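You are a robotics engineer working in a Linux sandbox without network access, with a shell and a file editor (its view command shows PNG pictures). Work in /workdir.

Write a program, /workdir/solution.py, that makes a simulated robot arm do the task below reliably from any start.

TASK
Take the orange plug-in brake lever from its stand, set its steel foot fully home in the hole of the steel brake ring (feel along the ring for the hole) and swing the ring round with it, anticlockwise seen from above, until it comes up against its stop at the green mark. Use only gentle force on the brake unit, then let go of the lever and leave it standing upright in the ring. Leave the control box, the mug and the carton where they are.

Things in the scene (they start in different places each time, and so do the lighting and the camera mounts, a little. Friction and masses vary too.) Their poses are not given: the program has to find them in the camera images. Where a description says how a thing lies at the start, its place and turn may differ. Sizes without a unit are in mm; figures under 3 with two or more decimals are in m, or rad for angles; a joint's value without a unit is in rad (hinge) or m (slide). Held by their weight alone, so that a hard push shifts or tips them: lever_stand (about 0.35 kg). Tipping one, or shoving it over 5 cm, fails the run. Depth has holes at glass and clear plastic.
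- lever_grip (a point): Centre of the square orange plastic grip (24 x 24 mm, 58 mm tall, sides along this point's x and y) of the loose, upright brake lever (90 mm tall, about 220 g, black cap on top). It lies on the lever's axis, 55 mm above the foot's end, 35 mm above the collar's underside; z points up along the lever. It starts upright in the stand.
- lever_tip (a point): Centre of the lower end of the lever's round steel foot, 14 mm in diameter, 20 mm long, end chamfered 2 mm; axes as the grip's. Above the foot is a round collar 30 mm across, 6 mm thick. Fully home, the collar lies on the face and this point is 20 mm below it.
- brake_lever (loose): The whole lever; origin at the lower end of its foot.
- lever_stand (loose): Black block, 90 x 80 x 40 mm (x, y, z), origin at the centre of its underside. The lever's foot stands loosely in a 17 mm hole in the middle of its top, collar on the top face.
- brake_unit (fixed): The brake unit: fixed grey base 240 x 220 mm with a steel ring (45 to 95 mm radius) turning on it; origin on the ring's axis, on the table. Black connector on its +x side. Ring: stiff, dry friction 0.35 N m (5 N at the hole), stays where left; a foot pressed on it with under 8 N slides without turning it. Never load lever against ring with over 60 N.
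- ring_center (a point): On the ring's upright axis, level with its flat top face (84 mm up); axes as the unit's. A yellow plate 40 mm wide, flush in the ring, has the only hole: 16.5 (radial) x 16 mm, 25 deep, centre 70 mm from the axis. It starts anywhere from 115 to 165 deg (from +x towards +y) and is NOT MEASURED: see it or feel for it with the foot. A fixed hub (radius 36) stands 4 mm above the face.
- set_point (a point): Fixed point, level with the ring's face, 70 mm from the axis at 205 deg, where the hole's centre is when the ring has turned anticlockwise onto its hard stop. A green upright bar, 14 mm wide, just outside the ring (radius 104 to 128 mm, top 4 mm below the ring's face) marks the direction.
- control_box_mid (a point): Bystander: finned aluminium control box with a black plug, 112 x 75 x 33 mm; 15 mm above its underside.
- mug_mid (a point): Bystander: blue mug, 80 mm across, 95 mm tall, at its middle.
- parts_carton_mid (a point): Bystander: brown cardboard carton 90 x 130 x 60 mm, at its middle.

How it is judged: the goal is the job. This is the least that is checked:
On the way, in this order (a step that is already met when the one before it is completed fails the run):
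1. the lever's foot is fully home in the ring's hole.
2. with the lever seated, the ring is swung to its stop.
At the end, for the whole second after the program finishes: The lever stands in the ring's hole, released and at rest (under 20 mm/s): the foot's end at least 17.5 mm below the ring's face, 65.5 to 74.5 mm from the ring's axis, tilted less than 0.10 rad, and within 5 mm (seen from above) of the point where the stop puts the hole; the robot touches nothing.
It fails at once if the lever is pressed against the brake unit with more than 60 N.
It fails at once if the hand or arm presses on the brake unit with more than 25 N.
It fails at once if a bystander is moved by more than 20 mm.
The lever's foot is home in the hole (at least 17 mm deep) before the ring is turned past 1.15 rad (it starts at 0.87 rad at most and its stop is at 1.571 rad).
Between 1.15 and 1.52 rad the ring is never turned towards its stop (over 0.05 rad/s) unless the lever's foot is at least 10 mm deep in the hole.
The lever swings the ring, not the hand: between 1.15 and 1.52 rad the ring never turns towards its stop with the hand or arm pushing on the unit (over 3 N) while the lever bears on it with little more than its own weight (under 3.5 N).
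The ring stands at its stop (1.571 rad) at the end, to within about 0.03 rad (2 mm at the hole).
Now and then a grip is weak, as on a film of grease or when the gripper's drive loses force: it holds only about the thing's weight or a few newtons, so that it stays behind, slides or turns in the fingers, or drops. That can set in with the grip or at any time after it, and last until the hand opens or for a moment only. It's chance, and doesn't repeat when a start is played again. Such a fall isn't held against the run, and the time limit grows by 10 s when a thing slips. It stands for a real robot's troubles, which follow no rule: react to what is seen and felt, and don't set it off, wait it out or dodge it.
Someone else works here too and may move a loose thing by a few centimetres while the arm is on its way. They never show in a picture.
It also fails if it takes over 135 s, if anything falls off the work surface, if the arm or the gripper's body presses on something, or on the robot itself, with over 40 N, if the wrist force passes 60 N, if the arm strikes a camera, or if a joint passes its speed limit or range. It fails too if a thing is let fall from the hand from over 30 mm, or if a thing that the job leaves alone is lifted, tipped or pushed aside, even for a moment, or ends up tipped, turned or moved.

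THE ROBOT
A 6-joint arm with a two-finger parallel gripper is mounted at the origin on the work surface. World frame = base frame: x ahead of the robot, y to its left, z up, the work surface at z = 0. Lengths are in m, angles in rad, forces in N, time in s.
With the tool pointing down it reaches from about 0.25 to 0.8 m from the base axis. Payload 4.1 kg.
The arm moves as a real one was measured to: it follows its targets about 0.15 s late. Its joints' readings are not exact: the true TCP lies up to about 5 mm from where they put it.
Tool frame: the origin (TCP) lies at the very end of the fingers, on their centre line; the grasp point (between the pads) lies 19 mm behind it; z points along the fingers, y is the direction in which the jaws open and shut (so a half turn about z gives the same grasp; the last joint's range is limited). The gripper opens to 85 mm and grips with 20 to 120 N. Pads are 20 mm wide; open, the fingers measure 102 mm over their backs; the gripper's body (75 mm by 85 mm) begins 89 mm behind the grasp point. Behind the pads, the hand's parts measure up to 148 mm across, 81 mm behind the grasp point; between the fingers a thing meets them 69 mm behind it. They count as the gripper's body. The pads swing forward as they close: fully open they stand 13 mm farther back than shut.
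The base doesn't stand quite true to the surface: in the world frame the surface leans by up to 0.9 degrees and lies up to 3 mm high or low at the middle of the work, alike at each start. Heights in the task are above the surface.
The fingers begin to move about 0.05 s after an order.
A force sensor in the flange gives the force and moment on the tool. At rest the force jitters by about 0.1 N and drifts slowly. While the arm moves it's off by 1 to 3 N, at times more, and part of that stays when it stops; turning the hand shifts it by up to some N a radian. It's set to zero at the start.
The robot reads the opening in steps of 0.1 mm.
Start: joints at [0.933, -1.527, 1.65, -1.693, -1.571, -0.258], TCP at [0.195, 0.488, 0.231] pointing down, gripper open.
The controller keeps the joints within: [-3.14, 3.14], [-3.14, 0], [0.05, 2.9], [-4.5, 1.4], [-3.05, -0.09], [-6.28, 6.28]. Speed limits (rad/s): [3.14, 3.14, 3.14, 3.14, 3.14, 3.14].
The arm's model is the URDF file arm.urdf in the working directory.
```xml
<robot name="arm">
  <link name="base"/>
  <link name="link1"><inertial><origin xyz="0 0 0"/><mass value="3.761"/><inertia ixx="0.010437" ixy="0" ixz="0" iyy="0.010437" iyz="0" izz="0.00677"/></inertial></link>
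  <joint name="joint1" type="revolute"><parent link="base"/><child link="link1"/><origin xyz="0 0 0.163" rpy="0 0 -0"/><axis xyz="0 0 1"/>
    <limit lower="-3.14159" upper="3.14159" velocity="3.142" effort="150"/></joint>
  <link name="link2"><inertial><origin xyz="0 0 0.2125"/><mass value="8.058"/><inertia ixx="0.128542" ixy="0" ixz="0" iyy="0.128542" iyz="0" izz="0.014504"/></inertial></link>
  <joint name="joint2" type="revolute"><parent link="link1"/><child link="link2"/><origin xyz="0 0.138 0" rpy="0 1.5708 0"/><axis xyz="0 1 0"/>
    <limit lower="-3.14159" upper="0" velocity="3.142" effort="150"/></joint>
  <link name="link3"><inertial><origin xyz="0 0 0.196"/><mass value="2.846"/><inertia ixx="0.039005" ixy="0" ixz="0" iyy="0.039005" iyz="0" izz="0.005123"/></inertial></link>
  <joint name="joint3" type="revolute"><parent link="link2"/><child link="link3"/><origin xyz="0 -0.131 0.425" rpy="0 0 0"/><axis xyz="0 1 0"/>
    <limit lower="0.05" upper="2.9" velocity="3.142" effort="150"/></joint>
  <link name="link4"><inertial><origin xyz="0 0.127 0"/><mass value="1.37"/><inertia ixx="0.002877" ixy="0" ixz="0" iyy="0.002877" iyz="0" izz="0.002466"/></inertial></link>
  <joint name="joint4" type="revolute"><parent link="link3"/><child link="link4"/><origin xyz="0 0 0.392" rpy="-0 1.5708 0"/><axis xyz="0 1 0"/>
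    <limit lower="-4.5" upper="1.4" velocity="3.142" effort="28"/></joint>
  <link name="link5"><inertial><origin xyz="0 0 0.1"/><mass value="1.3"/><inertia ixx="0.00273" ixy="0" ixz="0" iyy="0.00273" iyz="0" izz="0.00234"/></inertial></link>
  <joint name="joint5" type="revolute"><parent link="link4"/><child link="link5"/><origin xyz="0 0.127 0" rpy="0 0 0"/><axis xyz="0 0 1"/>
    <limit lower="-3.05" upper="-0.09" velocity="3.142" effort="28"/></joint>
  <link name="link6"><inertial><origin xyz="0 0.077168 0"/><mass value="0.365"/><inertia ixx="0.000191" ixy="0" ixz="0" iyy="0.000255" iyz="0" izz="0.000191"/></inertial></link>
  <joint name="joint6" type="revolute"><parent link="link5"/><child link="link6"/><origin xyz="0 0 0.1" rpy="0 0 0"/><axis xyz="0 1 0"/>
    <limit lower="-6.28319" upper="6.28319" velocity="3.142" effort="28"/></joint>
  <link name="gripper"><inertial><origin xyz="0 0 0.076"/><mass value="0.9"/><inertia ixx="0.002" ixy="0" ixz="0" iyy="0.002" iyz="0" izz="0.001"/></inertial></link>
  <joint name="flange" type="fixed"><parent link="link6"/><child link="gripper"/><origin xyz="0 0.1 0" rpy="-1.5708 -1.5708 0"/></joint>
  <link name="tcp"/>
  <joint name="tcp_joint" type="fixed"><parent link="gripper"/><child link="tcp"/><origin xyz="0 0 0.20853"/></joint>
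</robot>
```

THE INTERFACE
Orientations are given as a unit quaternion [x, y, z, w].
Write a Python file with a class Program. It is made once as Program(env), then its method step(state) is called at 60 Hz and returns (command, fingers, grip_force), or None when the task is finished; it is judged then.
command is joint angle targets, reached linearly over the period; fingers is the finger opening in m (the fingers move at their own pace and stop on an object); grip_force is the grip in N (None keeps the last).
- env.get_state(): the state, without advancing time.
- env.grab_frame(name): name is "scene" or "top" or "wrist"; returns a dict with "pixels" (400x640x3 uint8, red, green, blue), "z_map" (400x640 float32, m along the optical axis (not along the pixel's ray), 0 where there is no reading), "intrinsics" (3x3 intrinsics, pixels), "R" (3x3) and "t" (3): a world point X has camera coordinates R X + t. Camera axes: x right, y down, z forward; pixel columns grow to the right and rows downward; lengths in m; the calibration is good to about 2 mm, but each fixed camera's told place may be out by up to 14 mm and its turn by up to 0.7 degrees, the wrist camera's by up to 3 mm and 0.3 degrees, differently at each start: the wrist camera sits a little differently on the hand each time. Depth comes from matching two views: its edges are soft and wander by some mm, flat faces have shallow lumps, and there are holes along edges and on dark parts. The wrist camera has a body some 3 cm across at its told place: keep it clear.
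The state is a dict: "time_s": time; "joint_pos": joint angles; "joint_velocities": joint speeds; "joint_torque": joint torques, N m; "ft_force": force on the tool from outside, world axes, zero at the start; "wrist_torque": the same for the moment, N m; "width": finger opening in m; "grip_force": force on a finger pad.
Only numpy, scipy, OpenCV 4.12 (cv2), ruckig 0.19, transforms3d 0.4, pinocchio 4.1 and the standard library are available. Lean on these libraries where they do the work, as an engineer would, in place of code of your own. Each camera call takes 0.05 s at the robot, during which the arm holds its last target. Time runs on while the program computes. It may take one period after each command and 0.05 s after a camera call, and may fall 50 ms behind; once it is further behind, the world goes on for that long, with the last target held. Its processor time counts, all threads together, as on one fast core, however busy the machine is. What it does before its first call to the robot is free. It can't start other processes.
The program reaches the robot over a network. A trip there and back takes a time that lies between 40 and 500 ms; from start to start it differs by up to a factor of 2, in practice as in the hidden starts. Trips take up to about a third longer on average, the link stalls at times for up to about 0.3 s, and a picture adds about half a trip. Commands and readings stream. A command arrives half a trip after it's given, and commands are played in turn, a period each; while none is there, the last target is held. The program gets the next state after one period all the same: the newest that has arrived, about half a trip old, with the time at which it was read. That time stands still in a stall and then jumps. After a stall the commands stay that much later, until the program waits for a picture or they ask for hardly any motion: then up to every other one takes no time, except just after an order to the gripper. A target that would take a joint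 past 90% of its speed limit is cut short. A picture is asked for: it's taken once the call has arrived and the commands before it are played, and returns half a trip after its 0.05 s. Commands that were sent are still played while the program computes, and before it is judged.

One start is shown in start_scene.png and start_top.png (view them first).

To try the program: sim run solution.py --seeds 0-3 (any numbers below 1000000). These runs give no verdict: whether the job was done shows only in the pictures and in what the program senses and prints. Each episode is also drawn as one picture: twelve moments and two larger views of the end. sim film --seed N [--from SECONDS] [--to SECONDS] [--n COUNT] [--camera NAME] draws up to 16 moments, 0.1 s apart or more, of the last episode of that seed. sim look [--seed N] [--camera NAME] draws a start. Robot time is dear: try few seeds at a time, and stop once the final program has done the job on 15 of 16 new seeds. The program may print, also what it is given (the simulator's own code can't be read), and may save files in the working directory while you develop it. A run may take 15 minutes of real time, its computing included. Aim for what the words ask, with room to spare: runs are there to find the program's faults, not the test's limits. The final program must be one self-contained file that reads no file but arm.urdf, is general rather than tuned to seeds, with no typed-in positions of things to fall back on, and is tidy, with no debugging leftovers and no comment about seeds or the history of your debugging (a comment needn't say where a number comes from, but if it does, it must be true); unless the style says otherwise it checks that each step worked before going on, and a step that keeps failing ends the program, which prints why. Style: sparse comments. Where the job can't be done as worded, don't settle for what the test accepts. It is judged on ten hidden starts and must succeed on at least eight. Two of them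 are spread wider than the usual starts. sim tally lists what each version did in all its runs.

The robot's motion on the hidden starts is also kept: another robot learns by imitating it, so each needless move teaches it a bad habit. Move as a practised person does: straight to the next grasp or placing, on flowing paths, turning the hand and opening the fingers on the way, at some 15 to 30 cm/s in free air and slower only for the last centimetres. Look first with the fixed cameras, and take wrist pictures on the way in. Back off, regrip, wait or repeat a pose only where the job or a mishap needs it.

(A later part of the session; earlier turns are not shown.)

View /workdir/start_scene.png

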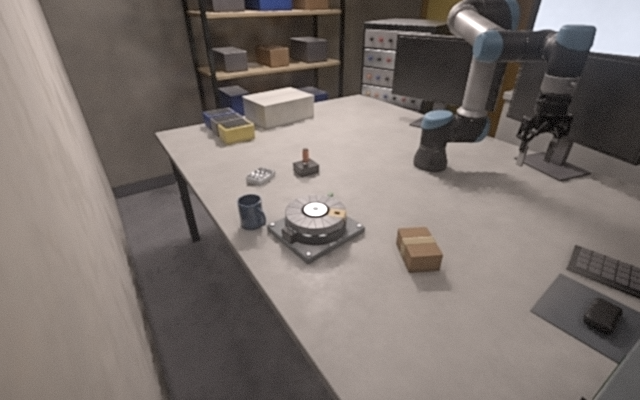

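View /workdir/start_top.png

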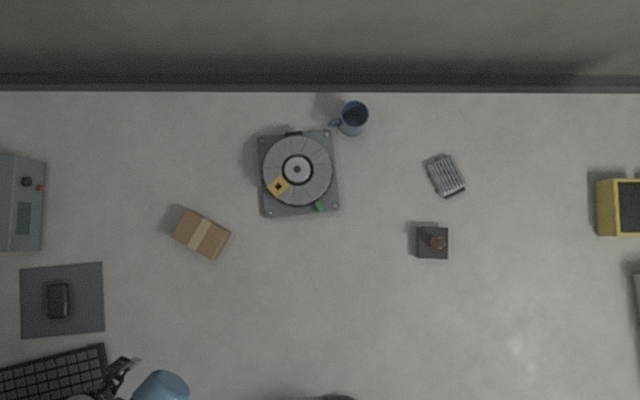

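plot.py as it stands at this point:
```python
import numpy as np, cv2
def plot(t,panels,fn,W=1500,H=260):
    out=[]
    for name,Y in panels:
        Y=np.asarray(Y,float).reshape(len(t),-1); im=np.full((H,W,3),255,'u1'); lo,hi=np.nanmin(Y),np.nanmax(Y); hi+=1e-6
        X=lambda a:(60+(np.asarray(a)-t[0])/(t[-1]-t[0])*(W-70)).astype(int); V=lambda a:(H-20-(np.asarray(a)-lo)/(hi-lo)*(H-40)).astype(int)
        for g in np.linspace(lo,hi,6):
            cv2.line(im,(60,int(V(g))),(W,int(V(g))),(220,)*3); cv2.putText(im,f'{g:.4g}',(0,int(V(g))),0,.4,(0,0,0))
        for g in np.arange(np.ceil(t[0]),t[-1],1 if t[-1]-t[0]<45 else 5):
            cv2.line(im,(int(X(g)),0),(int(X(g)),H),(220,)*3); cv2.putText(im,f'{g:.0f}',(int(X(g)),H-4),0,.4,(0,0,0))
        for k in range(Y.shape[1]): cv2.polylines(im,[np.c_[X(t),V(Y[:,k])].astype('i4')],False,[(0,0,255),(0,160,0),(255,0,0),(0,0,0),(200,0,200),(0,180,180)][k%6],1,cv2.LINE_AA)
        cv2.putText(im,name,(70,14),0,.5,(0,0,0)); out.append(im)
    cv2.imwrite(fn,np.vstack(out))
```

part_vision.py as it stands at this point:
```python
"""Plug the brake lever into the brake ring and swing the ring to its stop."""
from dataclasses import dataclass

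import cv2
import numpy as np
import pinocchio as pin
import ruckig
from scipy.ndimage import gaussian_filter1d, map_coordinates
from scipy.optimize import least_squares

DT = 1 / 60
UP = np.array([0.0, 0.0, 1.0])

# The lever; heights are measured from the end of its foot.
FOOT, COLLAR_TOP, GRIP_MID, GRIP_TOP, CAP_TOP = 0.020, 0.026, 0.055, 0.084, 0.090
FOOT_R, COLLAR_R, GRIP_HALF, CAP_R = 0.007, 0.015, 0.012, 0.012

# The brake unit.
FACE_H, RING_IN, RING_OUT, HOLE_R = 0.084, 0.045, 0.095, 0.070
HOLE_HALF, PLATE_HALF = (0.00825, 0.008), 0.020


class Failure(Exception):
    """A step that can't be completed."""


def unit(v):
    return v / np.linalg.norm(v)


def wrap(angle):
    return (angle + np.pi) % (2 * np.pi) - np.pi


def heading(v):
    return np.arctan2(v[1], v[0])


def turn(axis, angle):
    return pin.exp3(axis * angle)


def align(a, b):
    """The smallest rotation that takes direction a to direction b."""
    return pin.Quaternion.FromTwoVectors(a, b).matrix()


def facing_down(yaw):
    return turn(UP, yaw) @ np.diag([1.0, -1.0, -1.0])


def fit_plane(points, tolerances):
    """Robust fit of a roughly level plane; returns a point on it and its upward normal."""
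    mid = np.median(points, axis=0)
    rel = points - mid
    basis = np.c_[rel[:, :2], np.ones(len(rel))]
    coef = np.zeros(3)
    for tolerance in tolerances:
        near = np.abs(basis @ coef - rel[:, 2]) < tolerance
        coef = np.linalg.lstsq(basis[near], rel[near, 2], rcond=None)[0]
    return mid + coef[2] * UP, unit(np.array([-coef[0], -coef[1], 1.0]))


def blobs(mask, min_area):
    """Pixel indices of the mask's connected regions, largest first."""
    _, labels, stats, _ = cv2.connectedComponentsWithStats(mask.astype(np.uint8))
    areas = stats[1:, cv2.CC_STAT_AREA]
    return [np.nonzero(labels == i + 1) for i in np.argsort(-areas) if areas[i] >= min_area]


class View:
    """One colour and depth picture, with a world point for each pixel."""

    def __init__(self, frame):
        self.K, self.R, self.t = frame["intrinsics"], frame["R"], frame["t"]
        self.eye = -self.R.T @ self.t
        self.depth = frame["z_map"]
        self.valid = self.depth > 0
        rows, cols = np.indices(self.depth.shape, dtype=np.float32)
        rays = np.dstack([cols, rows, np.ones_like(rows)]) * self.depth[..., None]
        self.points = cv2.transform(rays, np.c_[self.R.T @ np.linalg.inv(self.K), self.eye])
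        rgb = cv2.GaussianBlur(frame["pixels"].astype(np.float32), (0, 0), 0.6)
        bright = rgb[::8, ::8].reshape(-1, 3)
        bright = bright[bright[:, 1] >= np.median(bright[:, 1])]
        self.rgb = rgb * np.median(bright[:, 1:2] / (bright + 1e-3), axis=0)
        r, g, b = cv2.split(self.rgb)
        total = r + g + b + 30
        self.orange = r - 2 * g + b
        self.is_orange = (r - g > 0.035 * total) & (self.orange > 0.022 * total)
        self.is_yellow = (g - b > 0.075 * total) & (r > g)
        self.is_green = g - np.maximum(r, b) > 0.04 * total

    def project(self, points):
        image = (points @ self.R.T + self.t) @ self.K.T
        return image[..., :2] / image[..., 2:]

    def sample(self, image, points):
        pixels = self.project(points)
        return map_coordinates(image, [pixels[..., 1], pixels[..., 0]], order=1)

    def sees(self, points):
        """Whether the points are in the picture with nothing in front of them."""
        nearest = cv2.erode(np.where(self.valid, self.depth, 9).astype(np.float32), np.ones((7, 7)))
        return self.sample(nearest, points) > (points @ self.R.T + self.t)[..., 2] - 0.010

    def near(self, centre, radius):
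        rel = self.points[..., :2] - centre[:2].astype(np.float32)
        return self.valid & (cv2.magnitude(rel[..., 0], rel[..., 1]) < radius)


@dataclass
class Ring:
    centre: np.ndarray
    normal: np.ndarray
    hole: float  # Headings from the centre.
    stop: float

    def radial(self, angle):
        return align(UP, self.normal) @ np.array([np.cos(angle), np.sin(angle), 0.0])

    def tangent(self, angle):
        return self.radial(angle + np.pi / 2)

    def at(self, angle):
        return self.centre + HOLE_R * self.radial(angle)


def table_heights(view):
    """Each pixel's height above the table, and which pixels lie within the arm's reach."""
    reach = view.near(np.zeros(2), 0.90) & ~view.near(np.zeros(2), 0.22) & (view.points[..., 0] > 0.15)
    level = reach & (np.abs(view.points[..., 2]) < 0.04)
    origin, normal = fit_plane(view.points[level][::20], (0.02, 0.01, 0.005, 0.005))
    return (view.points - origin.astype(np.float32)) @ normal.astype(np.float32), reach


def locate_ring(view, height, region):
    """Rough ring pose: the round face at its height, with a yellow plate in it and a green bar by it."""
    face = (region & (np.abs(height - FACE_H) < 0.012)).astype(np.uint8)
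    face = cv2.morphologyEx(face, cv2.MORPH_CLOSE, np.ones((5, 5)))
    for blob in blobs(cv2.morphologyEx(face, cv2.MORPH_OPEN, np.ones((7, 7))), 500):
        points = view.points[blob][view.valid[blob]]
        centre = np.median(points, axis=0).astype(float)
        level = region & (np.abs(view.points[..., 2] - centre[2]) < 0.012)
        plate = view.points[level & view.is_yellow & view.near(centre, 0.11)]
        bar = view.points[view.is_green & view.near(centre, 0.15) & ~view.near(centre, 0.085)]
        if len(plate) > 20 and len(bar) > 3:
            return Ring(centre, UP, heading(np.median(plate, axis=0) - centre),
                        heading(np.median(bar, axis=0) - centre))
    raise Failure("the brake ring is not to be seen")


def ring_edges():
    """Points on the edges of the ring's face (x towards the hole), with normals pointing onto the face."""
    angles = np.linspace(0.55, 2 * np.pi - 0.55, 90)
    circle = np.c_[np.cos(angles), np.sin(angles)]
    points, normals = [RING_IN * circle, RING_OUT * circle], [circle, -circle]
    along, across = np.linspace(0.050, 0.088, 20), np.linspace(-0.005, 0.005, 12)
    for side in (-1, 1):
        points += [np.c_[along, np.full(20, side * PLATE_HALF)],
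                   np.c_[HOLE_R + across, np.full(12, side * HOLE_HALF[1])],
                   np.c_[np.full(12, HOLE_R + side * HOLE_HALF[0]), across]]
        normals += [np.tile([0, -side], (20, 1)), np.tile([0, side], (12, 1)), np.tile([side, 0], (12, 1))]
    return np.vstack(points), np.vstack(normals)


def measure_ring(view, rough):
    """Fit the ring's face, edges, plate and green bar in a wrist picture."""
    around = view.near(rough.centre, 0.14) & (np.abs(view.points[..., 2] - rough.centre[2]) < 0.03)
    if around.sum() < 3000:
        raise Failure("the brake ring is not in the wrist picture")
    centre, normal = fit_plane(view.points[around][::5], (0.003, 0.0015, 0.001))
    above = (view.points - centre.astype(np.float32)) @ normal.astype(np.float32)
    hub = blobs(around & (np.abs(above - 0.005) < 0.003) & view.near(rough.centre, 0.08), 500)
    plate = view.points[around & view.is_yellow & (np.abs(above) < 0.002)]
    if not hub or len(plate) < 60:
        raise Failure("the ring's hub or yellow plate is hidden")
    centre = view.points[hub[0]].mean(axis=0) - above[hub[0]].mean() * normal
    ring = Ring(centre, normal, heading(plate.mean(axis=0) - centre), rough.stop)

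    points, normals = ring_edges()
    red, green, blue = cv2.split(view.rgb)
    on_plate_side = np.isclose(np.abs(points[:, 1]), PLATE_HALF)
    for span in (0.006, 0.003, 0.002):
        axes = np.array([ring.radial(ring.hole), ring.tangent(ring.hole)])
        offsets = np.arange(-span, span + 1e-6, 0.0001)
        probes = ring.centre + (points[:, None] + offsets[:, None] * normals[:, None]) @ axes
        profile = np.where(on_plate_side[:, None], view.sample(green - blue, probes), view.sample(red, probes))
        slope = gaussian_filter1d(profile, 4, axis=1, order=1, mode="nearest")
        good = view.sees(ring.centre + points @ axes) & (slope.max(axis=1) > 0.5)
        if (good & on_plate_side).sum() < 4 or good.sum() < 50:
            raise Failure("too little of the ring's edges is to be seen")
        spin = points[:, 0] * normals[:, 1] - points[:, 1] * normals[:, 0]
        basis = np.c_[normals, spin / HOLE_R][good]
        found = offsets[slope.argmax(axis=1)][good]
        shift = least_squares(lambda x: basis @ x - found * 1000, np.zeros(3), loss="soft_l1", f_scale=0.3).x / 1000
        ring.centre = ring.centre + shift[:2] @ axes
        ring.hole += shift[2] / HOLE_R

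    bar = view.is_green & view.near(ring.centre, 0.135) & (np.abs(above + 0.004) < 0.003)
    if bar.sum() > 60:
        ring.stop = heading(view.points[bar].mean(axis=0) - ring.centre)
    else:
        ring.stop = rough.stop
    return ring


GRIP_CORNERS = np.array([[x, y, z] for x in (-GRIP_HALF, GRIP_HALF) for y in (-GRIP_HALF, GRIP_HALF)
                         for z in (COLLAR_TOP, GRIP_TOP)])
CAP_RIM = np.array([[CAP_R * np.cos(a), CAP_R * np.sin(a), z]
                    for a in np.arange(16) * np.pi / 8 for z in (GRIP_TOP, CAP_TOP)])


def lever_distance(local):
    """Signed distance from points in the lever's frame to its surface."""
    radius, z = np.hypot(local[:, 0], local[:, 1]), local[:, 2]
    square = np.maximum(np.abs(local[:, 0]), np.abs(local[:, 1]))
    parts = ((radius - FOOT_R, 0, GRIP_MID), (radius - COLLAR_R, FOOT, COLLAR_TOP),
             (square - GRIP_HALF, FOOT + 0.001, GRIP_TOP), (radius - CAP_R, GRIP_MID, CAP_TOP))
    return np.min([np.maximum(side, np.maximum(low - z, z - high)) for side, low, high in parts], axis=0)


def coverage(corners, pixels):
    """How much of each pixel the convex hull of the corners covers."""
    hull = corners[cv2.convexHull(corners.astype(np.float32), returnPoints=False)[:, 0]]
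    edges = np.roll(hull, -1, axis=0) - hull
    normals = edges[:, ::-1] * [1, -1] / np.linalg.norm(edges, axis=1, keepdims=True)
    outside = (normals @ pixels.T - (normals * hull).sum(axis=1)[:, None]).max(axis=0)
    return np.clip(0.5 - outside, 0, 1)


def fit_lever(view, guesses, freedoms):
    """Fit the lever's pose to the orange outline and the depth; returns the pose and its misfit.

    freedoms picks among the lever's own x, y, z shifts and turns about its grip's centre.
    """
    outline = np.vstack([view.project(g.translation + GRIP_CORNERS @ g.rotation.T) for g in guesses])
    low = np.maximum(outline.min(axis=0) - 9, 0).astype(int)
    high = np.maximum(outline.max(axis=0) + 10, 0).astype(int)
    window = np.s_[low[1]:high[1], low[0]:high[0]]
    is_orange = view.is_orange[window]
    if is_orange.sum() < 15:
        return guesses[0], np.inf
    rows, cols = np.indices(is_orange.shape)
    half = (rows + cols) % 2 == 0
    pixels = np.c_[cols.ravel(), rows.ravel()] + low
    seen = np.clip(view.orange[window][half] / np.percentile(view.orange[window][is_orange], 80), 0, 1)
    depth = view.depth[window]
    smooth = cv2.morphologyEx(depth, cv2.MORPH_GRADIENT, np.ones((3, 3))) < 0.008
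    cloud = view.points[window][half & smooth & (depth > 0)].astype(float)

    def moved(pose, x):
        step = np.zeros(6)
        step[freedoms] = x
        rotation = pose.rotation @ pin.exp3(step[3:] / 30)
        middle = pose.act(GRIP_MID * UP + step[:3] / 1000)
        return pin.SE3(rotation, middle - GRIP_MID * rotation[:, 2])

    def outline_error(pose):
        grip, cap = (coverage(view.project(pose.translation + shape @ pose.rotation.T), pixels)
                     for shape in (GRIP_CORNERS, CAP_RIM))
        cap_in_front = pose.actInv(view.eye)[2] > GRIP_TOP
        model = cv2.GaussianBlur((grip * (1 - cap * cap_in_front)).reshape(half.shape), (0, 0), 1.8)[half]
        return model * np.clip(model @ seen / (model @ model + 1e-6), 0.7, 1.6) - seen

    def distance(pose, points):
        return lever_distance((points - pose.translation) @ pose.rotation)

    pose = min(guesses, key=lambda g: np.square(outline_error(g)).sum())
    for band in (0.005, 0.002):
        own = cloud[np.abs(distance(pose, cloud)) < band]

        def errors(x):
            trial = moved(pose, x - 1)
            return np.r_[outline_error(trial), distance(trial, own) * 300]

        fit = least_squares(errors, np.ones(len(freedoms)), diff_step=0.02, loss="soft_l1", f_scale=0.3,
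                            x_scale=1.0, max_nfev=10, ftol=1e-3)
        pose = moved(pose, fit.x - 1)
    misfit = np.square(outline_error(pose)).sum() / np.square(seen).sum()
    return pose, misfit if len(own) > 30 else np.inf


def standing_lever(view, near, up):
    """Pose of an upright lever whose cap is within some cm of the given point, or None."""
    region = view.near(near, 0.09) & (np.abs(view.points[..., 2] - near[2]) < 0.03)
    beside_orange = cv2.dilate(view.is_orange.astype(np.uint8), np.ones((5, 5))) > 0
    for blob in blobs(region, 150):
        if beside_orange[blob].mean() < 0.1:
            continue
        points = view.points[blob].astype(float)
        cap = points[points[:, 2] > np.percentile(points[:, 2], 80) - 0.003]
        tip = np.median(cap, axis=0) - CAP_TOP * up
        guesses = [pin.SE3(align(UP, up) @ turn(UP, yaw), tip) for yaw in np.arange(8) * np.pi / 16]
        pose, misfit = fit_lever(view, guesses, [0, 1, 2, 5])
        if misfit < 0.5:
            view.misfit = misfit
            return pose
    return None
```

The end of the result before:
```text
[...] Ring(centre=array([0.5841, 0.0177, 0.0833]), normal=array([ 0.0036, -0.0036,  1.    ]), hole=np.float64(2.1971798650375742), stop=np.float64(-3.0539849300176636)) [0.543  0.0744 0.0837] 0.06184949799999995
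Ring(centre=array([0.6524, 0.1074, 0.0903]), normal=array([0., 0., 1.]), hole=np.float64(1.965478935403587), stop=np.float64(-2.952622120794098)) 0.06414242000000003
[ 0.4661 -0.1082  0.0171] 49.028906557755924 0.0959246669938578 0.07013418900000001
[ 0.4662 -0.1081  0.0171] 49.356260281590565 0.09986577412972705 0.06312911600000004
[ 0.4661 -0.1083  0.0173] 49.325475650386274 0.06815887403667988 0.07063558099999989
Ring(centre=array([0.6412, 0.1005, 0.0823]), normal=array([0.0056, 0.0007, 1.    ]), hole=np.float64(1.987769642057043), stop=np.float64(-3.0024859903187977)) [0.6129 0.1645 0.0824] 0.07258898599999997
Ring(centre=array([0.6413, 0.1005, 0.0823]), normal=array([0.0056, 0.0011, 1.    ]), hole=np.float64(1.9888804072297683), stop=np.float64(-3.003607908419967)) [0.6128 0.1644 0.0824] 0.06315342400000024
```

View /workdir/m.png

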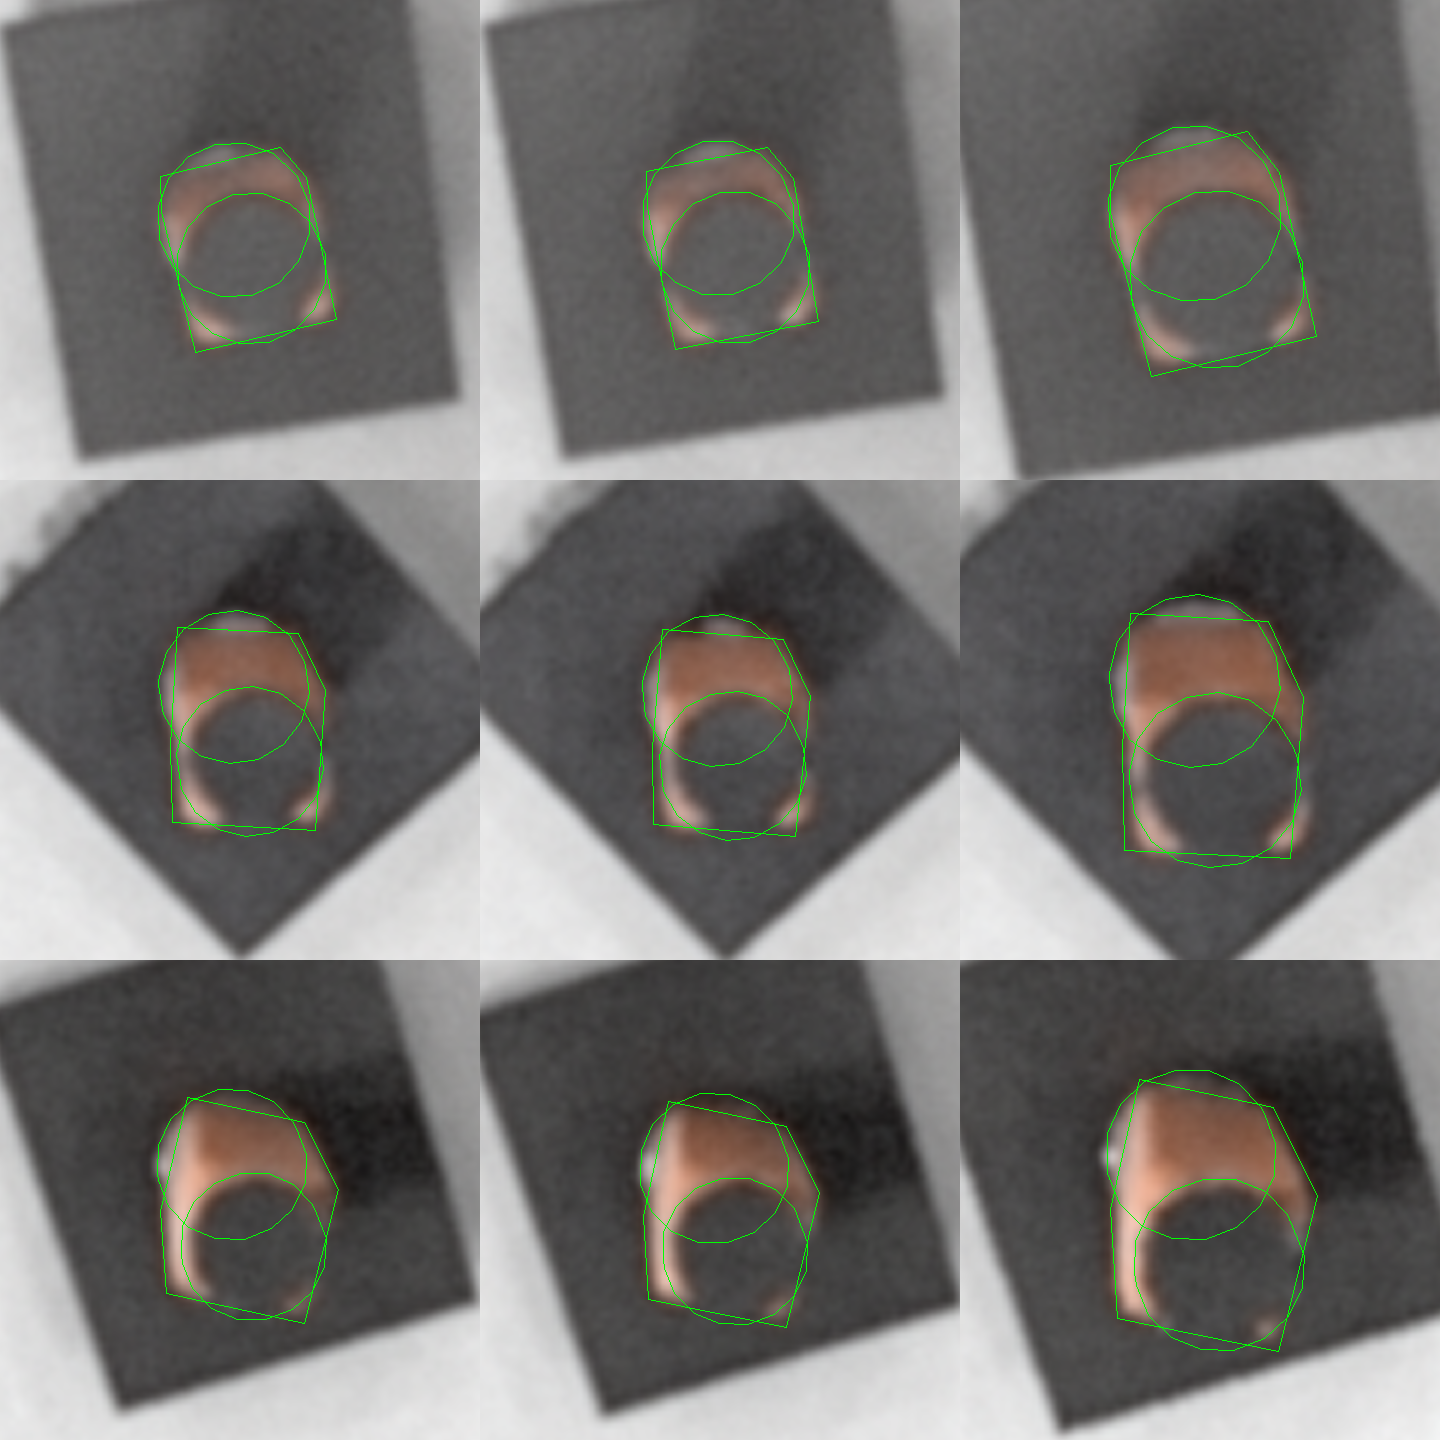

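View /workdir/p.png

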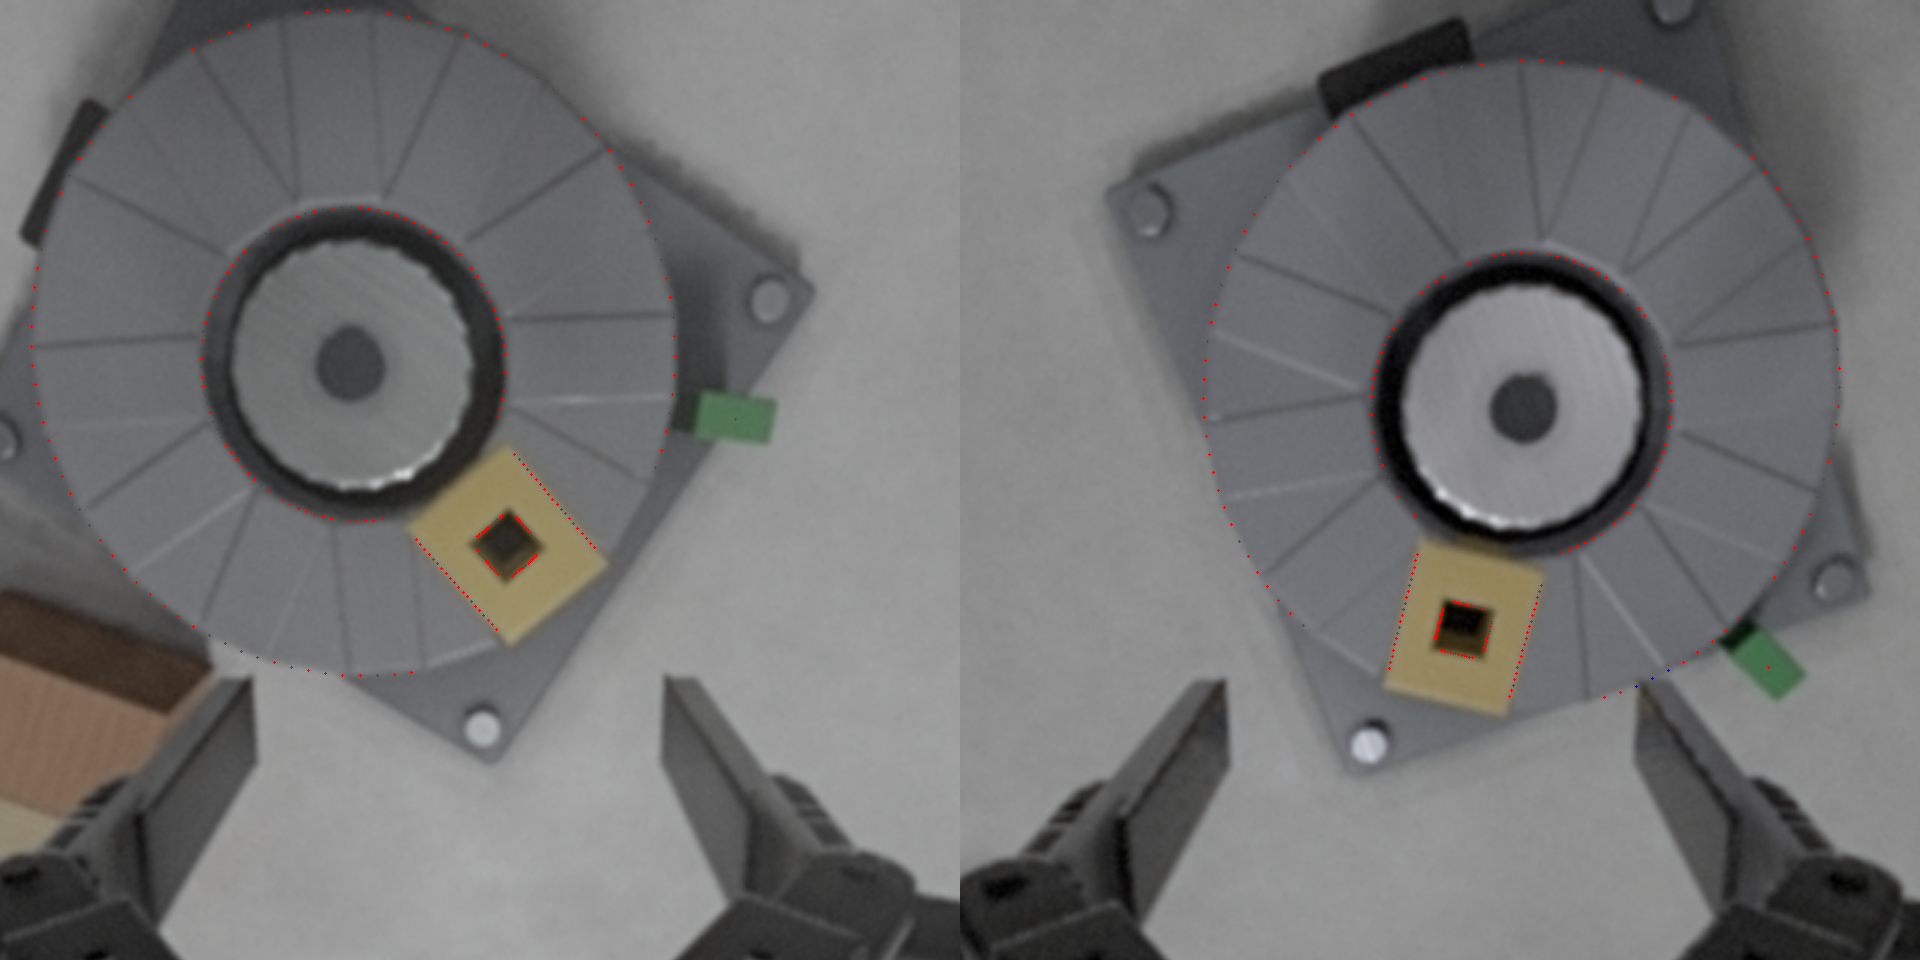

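```bash
cd /workdir; python - <<'E'
s=open('part_vision.py').read()
s=s.replace("0.007, 0.015, 0.012, 0.012","0.007, 0.015, 0.012, 0.011")
s=s.replace('''    seen = np.clip(view.orange[window][half] / np.percentile(view.orange[window][is_orange], 80), 0, 1)
''','''    seen = np.clip(view.orange[window][half] / np.percentile(view.orange[window][is_orange], 80), 0, 2)
''')
a=s.index("    def outline_error"); b=s.index("    def distance(pose")
s=s[:a]+'''    def outline_error(pose):
        eye = pose.actInv(view.eye)
        corners, rim = (view.project(pose.translation + shape @ pose.rotation.T) for shape in (GRIP_CORNERS, CAP_RIM))
        free = 1 - coverage(rim, pixels) * (eye[2] > GRIP_TOP)
        faces = [coverage(corners[face], pixels) * free for face, normal, offset in GRIP_FACES if eye @ normal > offset]
        model = np.array([cv2.GaussianBlur(face.reshape(half.shape), (0, 0), 1.8)[half] for face in faces])
        # Each face is lit differently, so each gets its own brightness.
        shade = np.linalg.solve(model @ model.T + 2 * np.eye(len(model)), model @ seen + 2)
        return np.clip(shade, 0.4, 2) @ model - seen

'''+s[b:]
s=s.replace('''CAP_RIM = np''','''GRIP_FACES = [(GRIP_CORNERS @ normal > offset - 1e-6, normal, offset) for normal, offset in (
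    ([1, 0, 0], GRIP_HALF), ([-1, 0, 0], GRIP_HALF), ([0, 1, 0], GRIP_HALF), ([0, -1, 0], GRIP_HALF), (UP, GRIP_TOP))]
CAP_RIM = np''')
s=s.replace("axis=1, keepdims=True)\n    outside","axis=1, keepdims=True)\n    outside")
s+='''

def locate_lever(view, height, region):
    """Rough place of the cap of the lever in its stand, or None."""
    for blob in blobs(view.is_orange & region, 8):
        spot = np.median(view.points[blob], axis=0)
        lever = view.near(spot, 0.025)
        around = view.near(spot, 0.035) & ~lever
        if abs(np.median(height[around]) - STAND_H) < 0.012 and height[lever].max() > STAND_H + 0.03:
            top = lever & (height > height[lever].max() - 0.015)
            return (view.points[top].mean(axis=0) + (STAND_H - FOOT + CAP_TOP - height[top].mean()) * UP)
    return None
'''
s=s.replace("\n# The brake unit.","STAND_H = 0.040\n\n# The brake unit.")
open('part_vision.py','w').write(s)
E
OMP_NUM_THREADS=1 OPENBLAS_NUM_THREADS=1 python an4.py | grep -v Ring
cat > part_motion.py <<'E'


def profile(distance, speed, accel):
    """Share of a rest-to-rest move done after each period."""
    plan = ruckig.InputParameter(1)
    distance = max(distance, 1e-5)
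    plan.target_position = [distance]
    plan.max_velocity, plan.max_acceleration, plan.max_jerk = [speed], [accel], [6 * accel]
    path = ruckig.Trajectory(1)
    ruckig.Ruckig(1).calculate(plan, path)
    times = np.arange(1, np.ceil(path.duration / DT) + 1) * DT
    return np.array([path.at_time(min(t, path.duration))[0][0] for t in times]) / distance


class Arm:
    """Cartesian motion of the TCP. Methods that take time are generators that yield once a period."""

    def __init__(self, env):
        self.env = env
        self.model = pin.buildModelFromUrdf("arm.urdf")
        self.data = self.model.createData()
        self.tcp = self.model.getFrameId("tcp")
        self.history = deque(maxlen=60)
        self.sense(env.get_state())
        self.q = np.array(self.state["joint_pos"], float)
        self.target = self.forward(self.q)
        self.opening, self.grip_force = 0.085, GRIP_FORCE

    def forward(self, q):
        pin.framesForwardKinematics(self.model, self.data, q)
        return self.data.oMf[self.tcp].copy()

    def inverse(self, pose, q, steps=4):
        """Joint angles near q for the pose, or None if it is out of reach."""
        for _ in range(steps + 1):
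            now = self.forward(q)
            error = np.r_[pose.translation - now.translation, pin.log3(pose.rotation @ now.rotation.T)]
            if np.abs(error).max() < 2e-6:
                inside = (q > self.model.lowerPositionLimit + 0.05) & (q < self.model.upperPositionLimit - 0.05)
                return q if inside.all() else None
            jacobian = pin.computeFrameJacobian(self.model, self.data, q, self.tcp, pin.LOCAL_WORLD_ALIGNED)
            change = np.linalg.lstsq(jacobian, error, rcond=None)[0]
            q = q + change * min(1.0, 0.4 / np.abs(change).max())
        return None

    def sense(self, state):
        self.state = state
        self.pose = self.forward(np.asarray(state["joint_pos"], float))
        self.history.append(np.r_[state["ft_force"], state["wrist_torque"]])

    def wrench(self, count=4):
        return np.mean(list(self.history)[-count:], axis=0)

    def look(self, camera):
        return View(self.env.grab_frame(camera))

    def aim(self, pose):
        q = self.inverse(pose, self.q)
        if q is None or np.abs(q - self.q).max() > 2.6 * DT:
            raise Failure("a pose on the way is out of the arm's reach")
        self.q, self.target = q, pose

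    def move(self, *legs, accel=0.8, abort=lambda: False):
        """Run legs (pose, speed, overlap); each starts `overlap` seconds before the last one ends."""
        origin = last = self.target
        parts, end = [], 0
        for pose, speed, overlap in legs:
            shift = pose.translation - last.translation
            spin = pin.log3(pose.rotation @ last.rotation.T)
            share = profile(max(np.linalg.norm(shift), np.linalg.norm(spin) * 0.15), speed, accel)
            begin = max(end - round(overlap / DT), end - len(share), 0)
            parts.append((begin, share, shift, spin))
            last, end = pose, begin + len(share)
        for tick in range(end):
            position, rotation = origin.translation.copy(), origin.rotation
            for begin, share, shift, spin in parts:
                if tick >= begin:
                    done = share[min(tick - begin, len(share) - 1)]
                    position, rotation = position + done * shift, pin.exp3(done * spin) @ rotation
            self.aim(pin.SE3(rotation, position))
            yield
            if abort():
                return False
        return True

    def wait(self, seconds, until=lambda: False):
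        for _ in range(round(seconds / DT)):
            if until():
                return True
            yield
        return until()

    def lag(self):
        return np.linalg.norm(self.pose.translation - self.target.translation)
E
sed -i 's/^from dataclasses/from collections import deque\nfrom dataclasses/; s/^STAND_H = 0.040/STAND_H = 0.040\nGRIP_FORCE = 40.0/' part_vision.py
cat > part_probe.py <<'E'

import pickle,time
class Program:
    def __init__(s,env):
        s.fr=[]; s.log=[]; g=env.grab_frame
        class E:
            get_state=staticmethod(env.get_state)
            def grab_frame(_,c):
                F=g(c); F['cmd']=s.arm.target.homogeneous; s.fr.append(F); return F
        s.arm=Arm(E()); s.g=s.job()
    def step(s,st):
        a=s.arm; a.sense(st)
        try: next(s.g)
        except (StopIteration,Failure) as e:
            print(repr(e)); pickle.dump((s.fr,s.log),open(f'data/p2_{time.time():.3f}.pkl','wb')); return None
        s.log.append((st,a.target.translation.copy(),a.pose.translation.copy()))
        return a.q,a.opening,a.grip_force
    def job(s):
        a=s.arm; v=a.look('top'); h,reach=table_heights(v); ring=locate_ring(v,h,reach); cap=locate_lever(v,h,reach)
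        yaw=wrap(ring.hole+np.pi); S=pin.SE3
        yield from a.move((S(facing_down(yaw),cap+.05*UP),.3,0))
        L=standing_lever(a.look('wrist'),cap,UP); print(cap,L.translation)
        y=heading(L.rotation[:,0]); y=yaw+wrap(4*(y-yaw))/4; R=facing_down(y); p=L.translation+.036*UP
        a.opening=.06
        yield from a.move((S(R,np.r_[p[:2],cap[2]+.03]),.2,0),(S(R,p),.15,.4))
        yield from a.wait(1,lambda:a.lag()<.001)
        a.opening=0
        yield from a.wait(1.5)
        off=np.r_[(L.translation-cap)[:2],0]; ring.centre+=off
        R2=facing_down(yaw); H=ring.at(ring.hole)+.01*ring.radial(ring.hole)+(.036+.05)*UP
        yield from a.move((S(R,np.r_[p[:2],H[2]]),.2,0),(S(R2,H),.3,.5))
        v=a.look('wrist'); ring=measure_ring(v,ring); print(ring)
        H=ring.at(ring.hole)+.017*ring.radial(ring.hole)+.036*UP
        yield from a.move((S(R2,H+.004*UP),.1,0))
        yield from a.wait(.8); f0=a.wrench(10)
        yield from a.move((S(R2,H-.01*UP),.002,0),abort=lambda:a.wrench()[2]-f0[2]>22)
        yield from a.wait(.8)
        yield from a.move((S(R2,H+.006*UP),.01,0))
        H=ring.at(ring.hole)+.036*UP
        yield from a.move((S(R2,H+.004*UP),.1,0)); a.look('wrist')
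        yield from a.move((S(R2,H-.017*UP),.006,0),abort=lambda:a.wrench()[2]-f0[2]>8)
        yield from a.wait(.8); f0=a.wrench(10); p=a.target.translation.copy()
        yield from a.move((S(R2,p+.005*ring.radial(ring.hole)),.002,0),abort=lambda:np.linalg.norm(a.wrench()-f0)>10)
        yield from a.wait(.5)
        yield from a.move((S(R2,p),.01,0))
        yield from a.move((S(R2,p+.010*ring.tangent(ring.hole)),.005,0),abort=lambda:np.linalg.norm(a.wrench()-f0)>15)
        yield from a.wait(.8); a.opening=.06
        yield from a.wait(1.0)
E
cat part_vision.py part_motion.py part_probe.py > probe2.py; sim run probe2.py --seeds 0-1
cat > an6.py <<'E'
import numpy as np, pickle, glob, cv2,sys
from plot import plot
for k,fn in enumerate(sorted(glob.glob('data/p2*'))):
    fr,log=pickle.load(open(fn,'rb')); log=[l for l in log if l[0]['time_s']>5]
    t=np.array([l[0]['time_s'] for l in log]); g=lambda n:[l[0][n] for l in log]
    z=np.array([[l[1][2],l[2][2]] for l in log])*1000
    plot(t,[('F',g('ft_force')),('M',g('wrist_torque')),('z',np.clip(z,95,130)),('xy',np.clip(np.array([np.r_[l[1][:2],l[2][:2]]-np.tile(log[-1][1][:2],2) for l in log])*1000,-12,12)),('w,gf',np.c_[np.array(g('width'))*1000,g('grip_force')])],f'p{k}.png')
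E
python an6.py
```

View /workdir/p0.png

View /workdir/p1.png

```text
[0.591  0.2195 0.0739] [-178.5973   42.5464] [(180, array([ 0.6074, -0.2007,  0.0434], dtype=float32), np.float32(0.060080707))]
[0.6524 0.1074 0.0903] [112.6136  78.2136] [(152, array([ 0.4845, -0.0946,  0.0799], dtype=float32), np.float32(0.074384876)), (4, array([0.6263, 0.1697, 0.0752], dtype=float32), np.float32(0.067265525))]
[0.5872 0.1586 0.0828] [161.127   48.2902] [(207, array([ 0.533 , -0.2618,  0.0535], dtype=float32), np.float32(0.052281253))]
[0.5917 0.0246 0.086 ] [125.5522  61.0492] [(181, array([ 0.545 , -0.2569,  0.0735], dtype=float32), np.float32(0.072430566))]
[0.57   0.0512 0.0738] [138.5284  59.4826] [(226, array([ 0.5225, -0.341 ,  0.0641], dtype=float32), np.float32(0.07577193))]
[0.6903 0.112  0.0706] [119.2328  68.6633] [(146, array([ 0.4655, -0.2154,  0.0548], dtype=float32), np.float32(0.06656821))]
[ 0.6183 -0.2261  0.0175] 74.6304586687035 0.0778731712435243 0.07924219300000002
[ 0.6182 -0.2262  0.0175] 74.4703140455375 0.07728055631218321 0.07489565700000012
[ 0.6183 -0.2259  0.0176] 74.42476970032138 0.06440443113550713 0.07617986499999985
[ 0.537  -0.2696  0.0178] 66.16670954123602 0.10521925292792149 0.06655409300000015
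[ 0.537  -0.2696  0.0179] 66.41153782478249 0.10009501501867783 0.08220023199999993
[ 0.5374 -0.2697  0.018 ] 65.38375358420105 0.08997107652498948 0.08652018400000006
[ 0.4667 -0.1085  0.0172] 52.54814736994904 0.058894420721329124 0.09920564500000006
[ 0.4666 -0.1087  0.0171] 52.119670382073 0.0529006552505981 0.11207469700000017
[ 0.4666 -0.1086  0.0172] 50.23162128773476 0.04292874919399205 0.10367318499999989
seed 0: ran (30.93 s, 0.15 s of it while the program computed)
  peaks (forces smoothed over 0.04 s; joint_speed as a share of its limit): {'wrist_N': 29.07, 'joint_speed': 0.37}
  printed:
    [ 0.54518676 -0.26151708  0.11107262] [ 0.53732941 -0.26959057  0.01779524]
    Ring(centre=array([0.58463489, 0.01809708, 0.08341332]), normal=array([ 0.00228309, -0.00329656,  0.99999196]), hole=np.float64(2.19898190705742), stop=np.float64(-3.05007506358994))
    StopIteration()
seed 1: ran (30.79 s, 0.15 s of it while the program computed)
  peaks (forces smoothed over 0.04 s; joint_speed as a share of its limit): {'wrist_N': 30.33, 'joint_speed': 0.23}
  printed:
    [ 0.61120701 -0.20215769  0.09325688] [ 0.61683425 -0.22651786  0.0174787 ]
    Ring(centre=array([0.6022197 , 0.19836441, 0.08370556]), normal=array([ 4.86819696e-03, -6.61541394e-04,  9.99987931e-01]), hole=np.float64(-3.1318640592897786), stop=np.float64(-2.400995242767232))
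    StopIteration()
seed 0 drawn, picture: /workdir/pics/film_11_0.png
seed 1 drawn, picture: /workdir/pics/film_11_1.png
2 run
```

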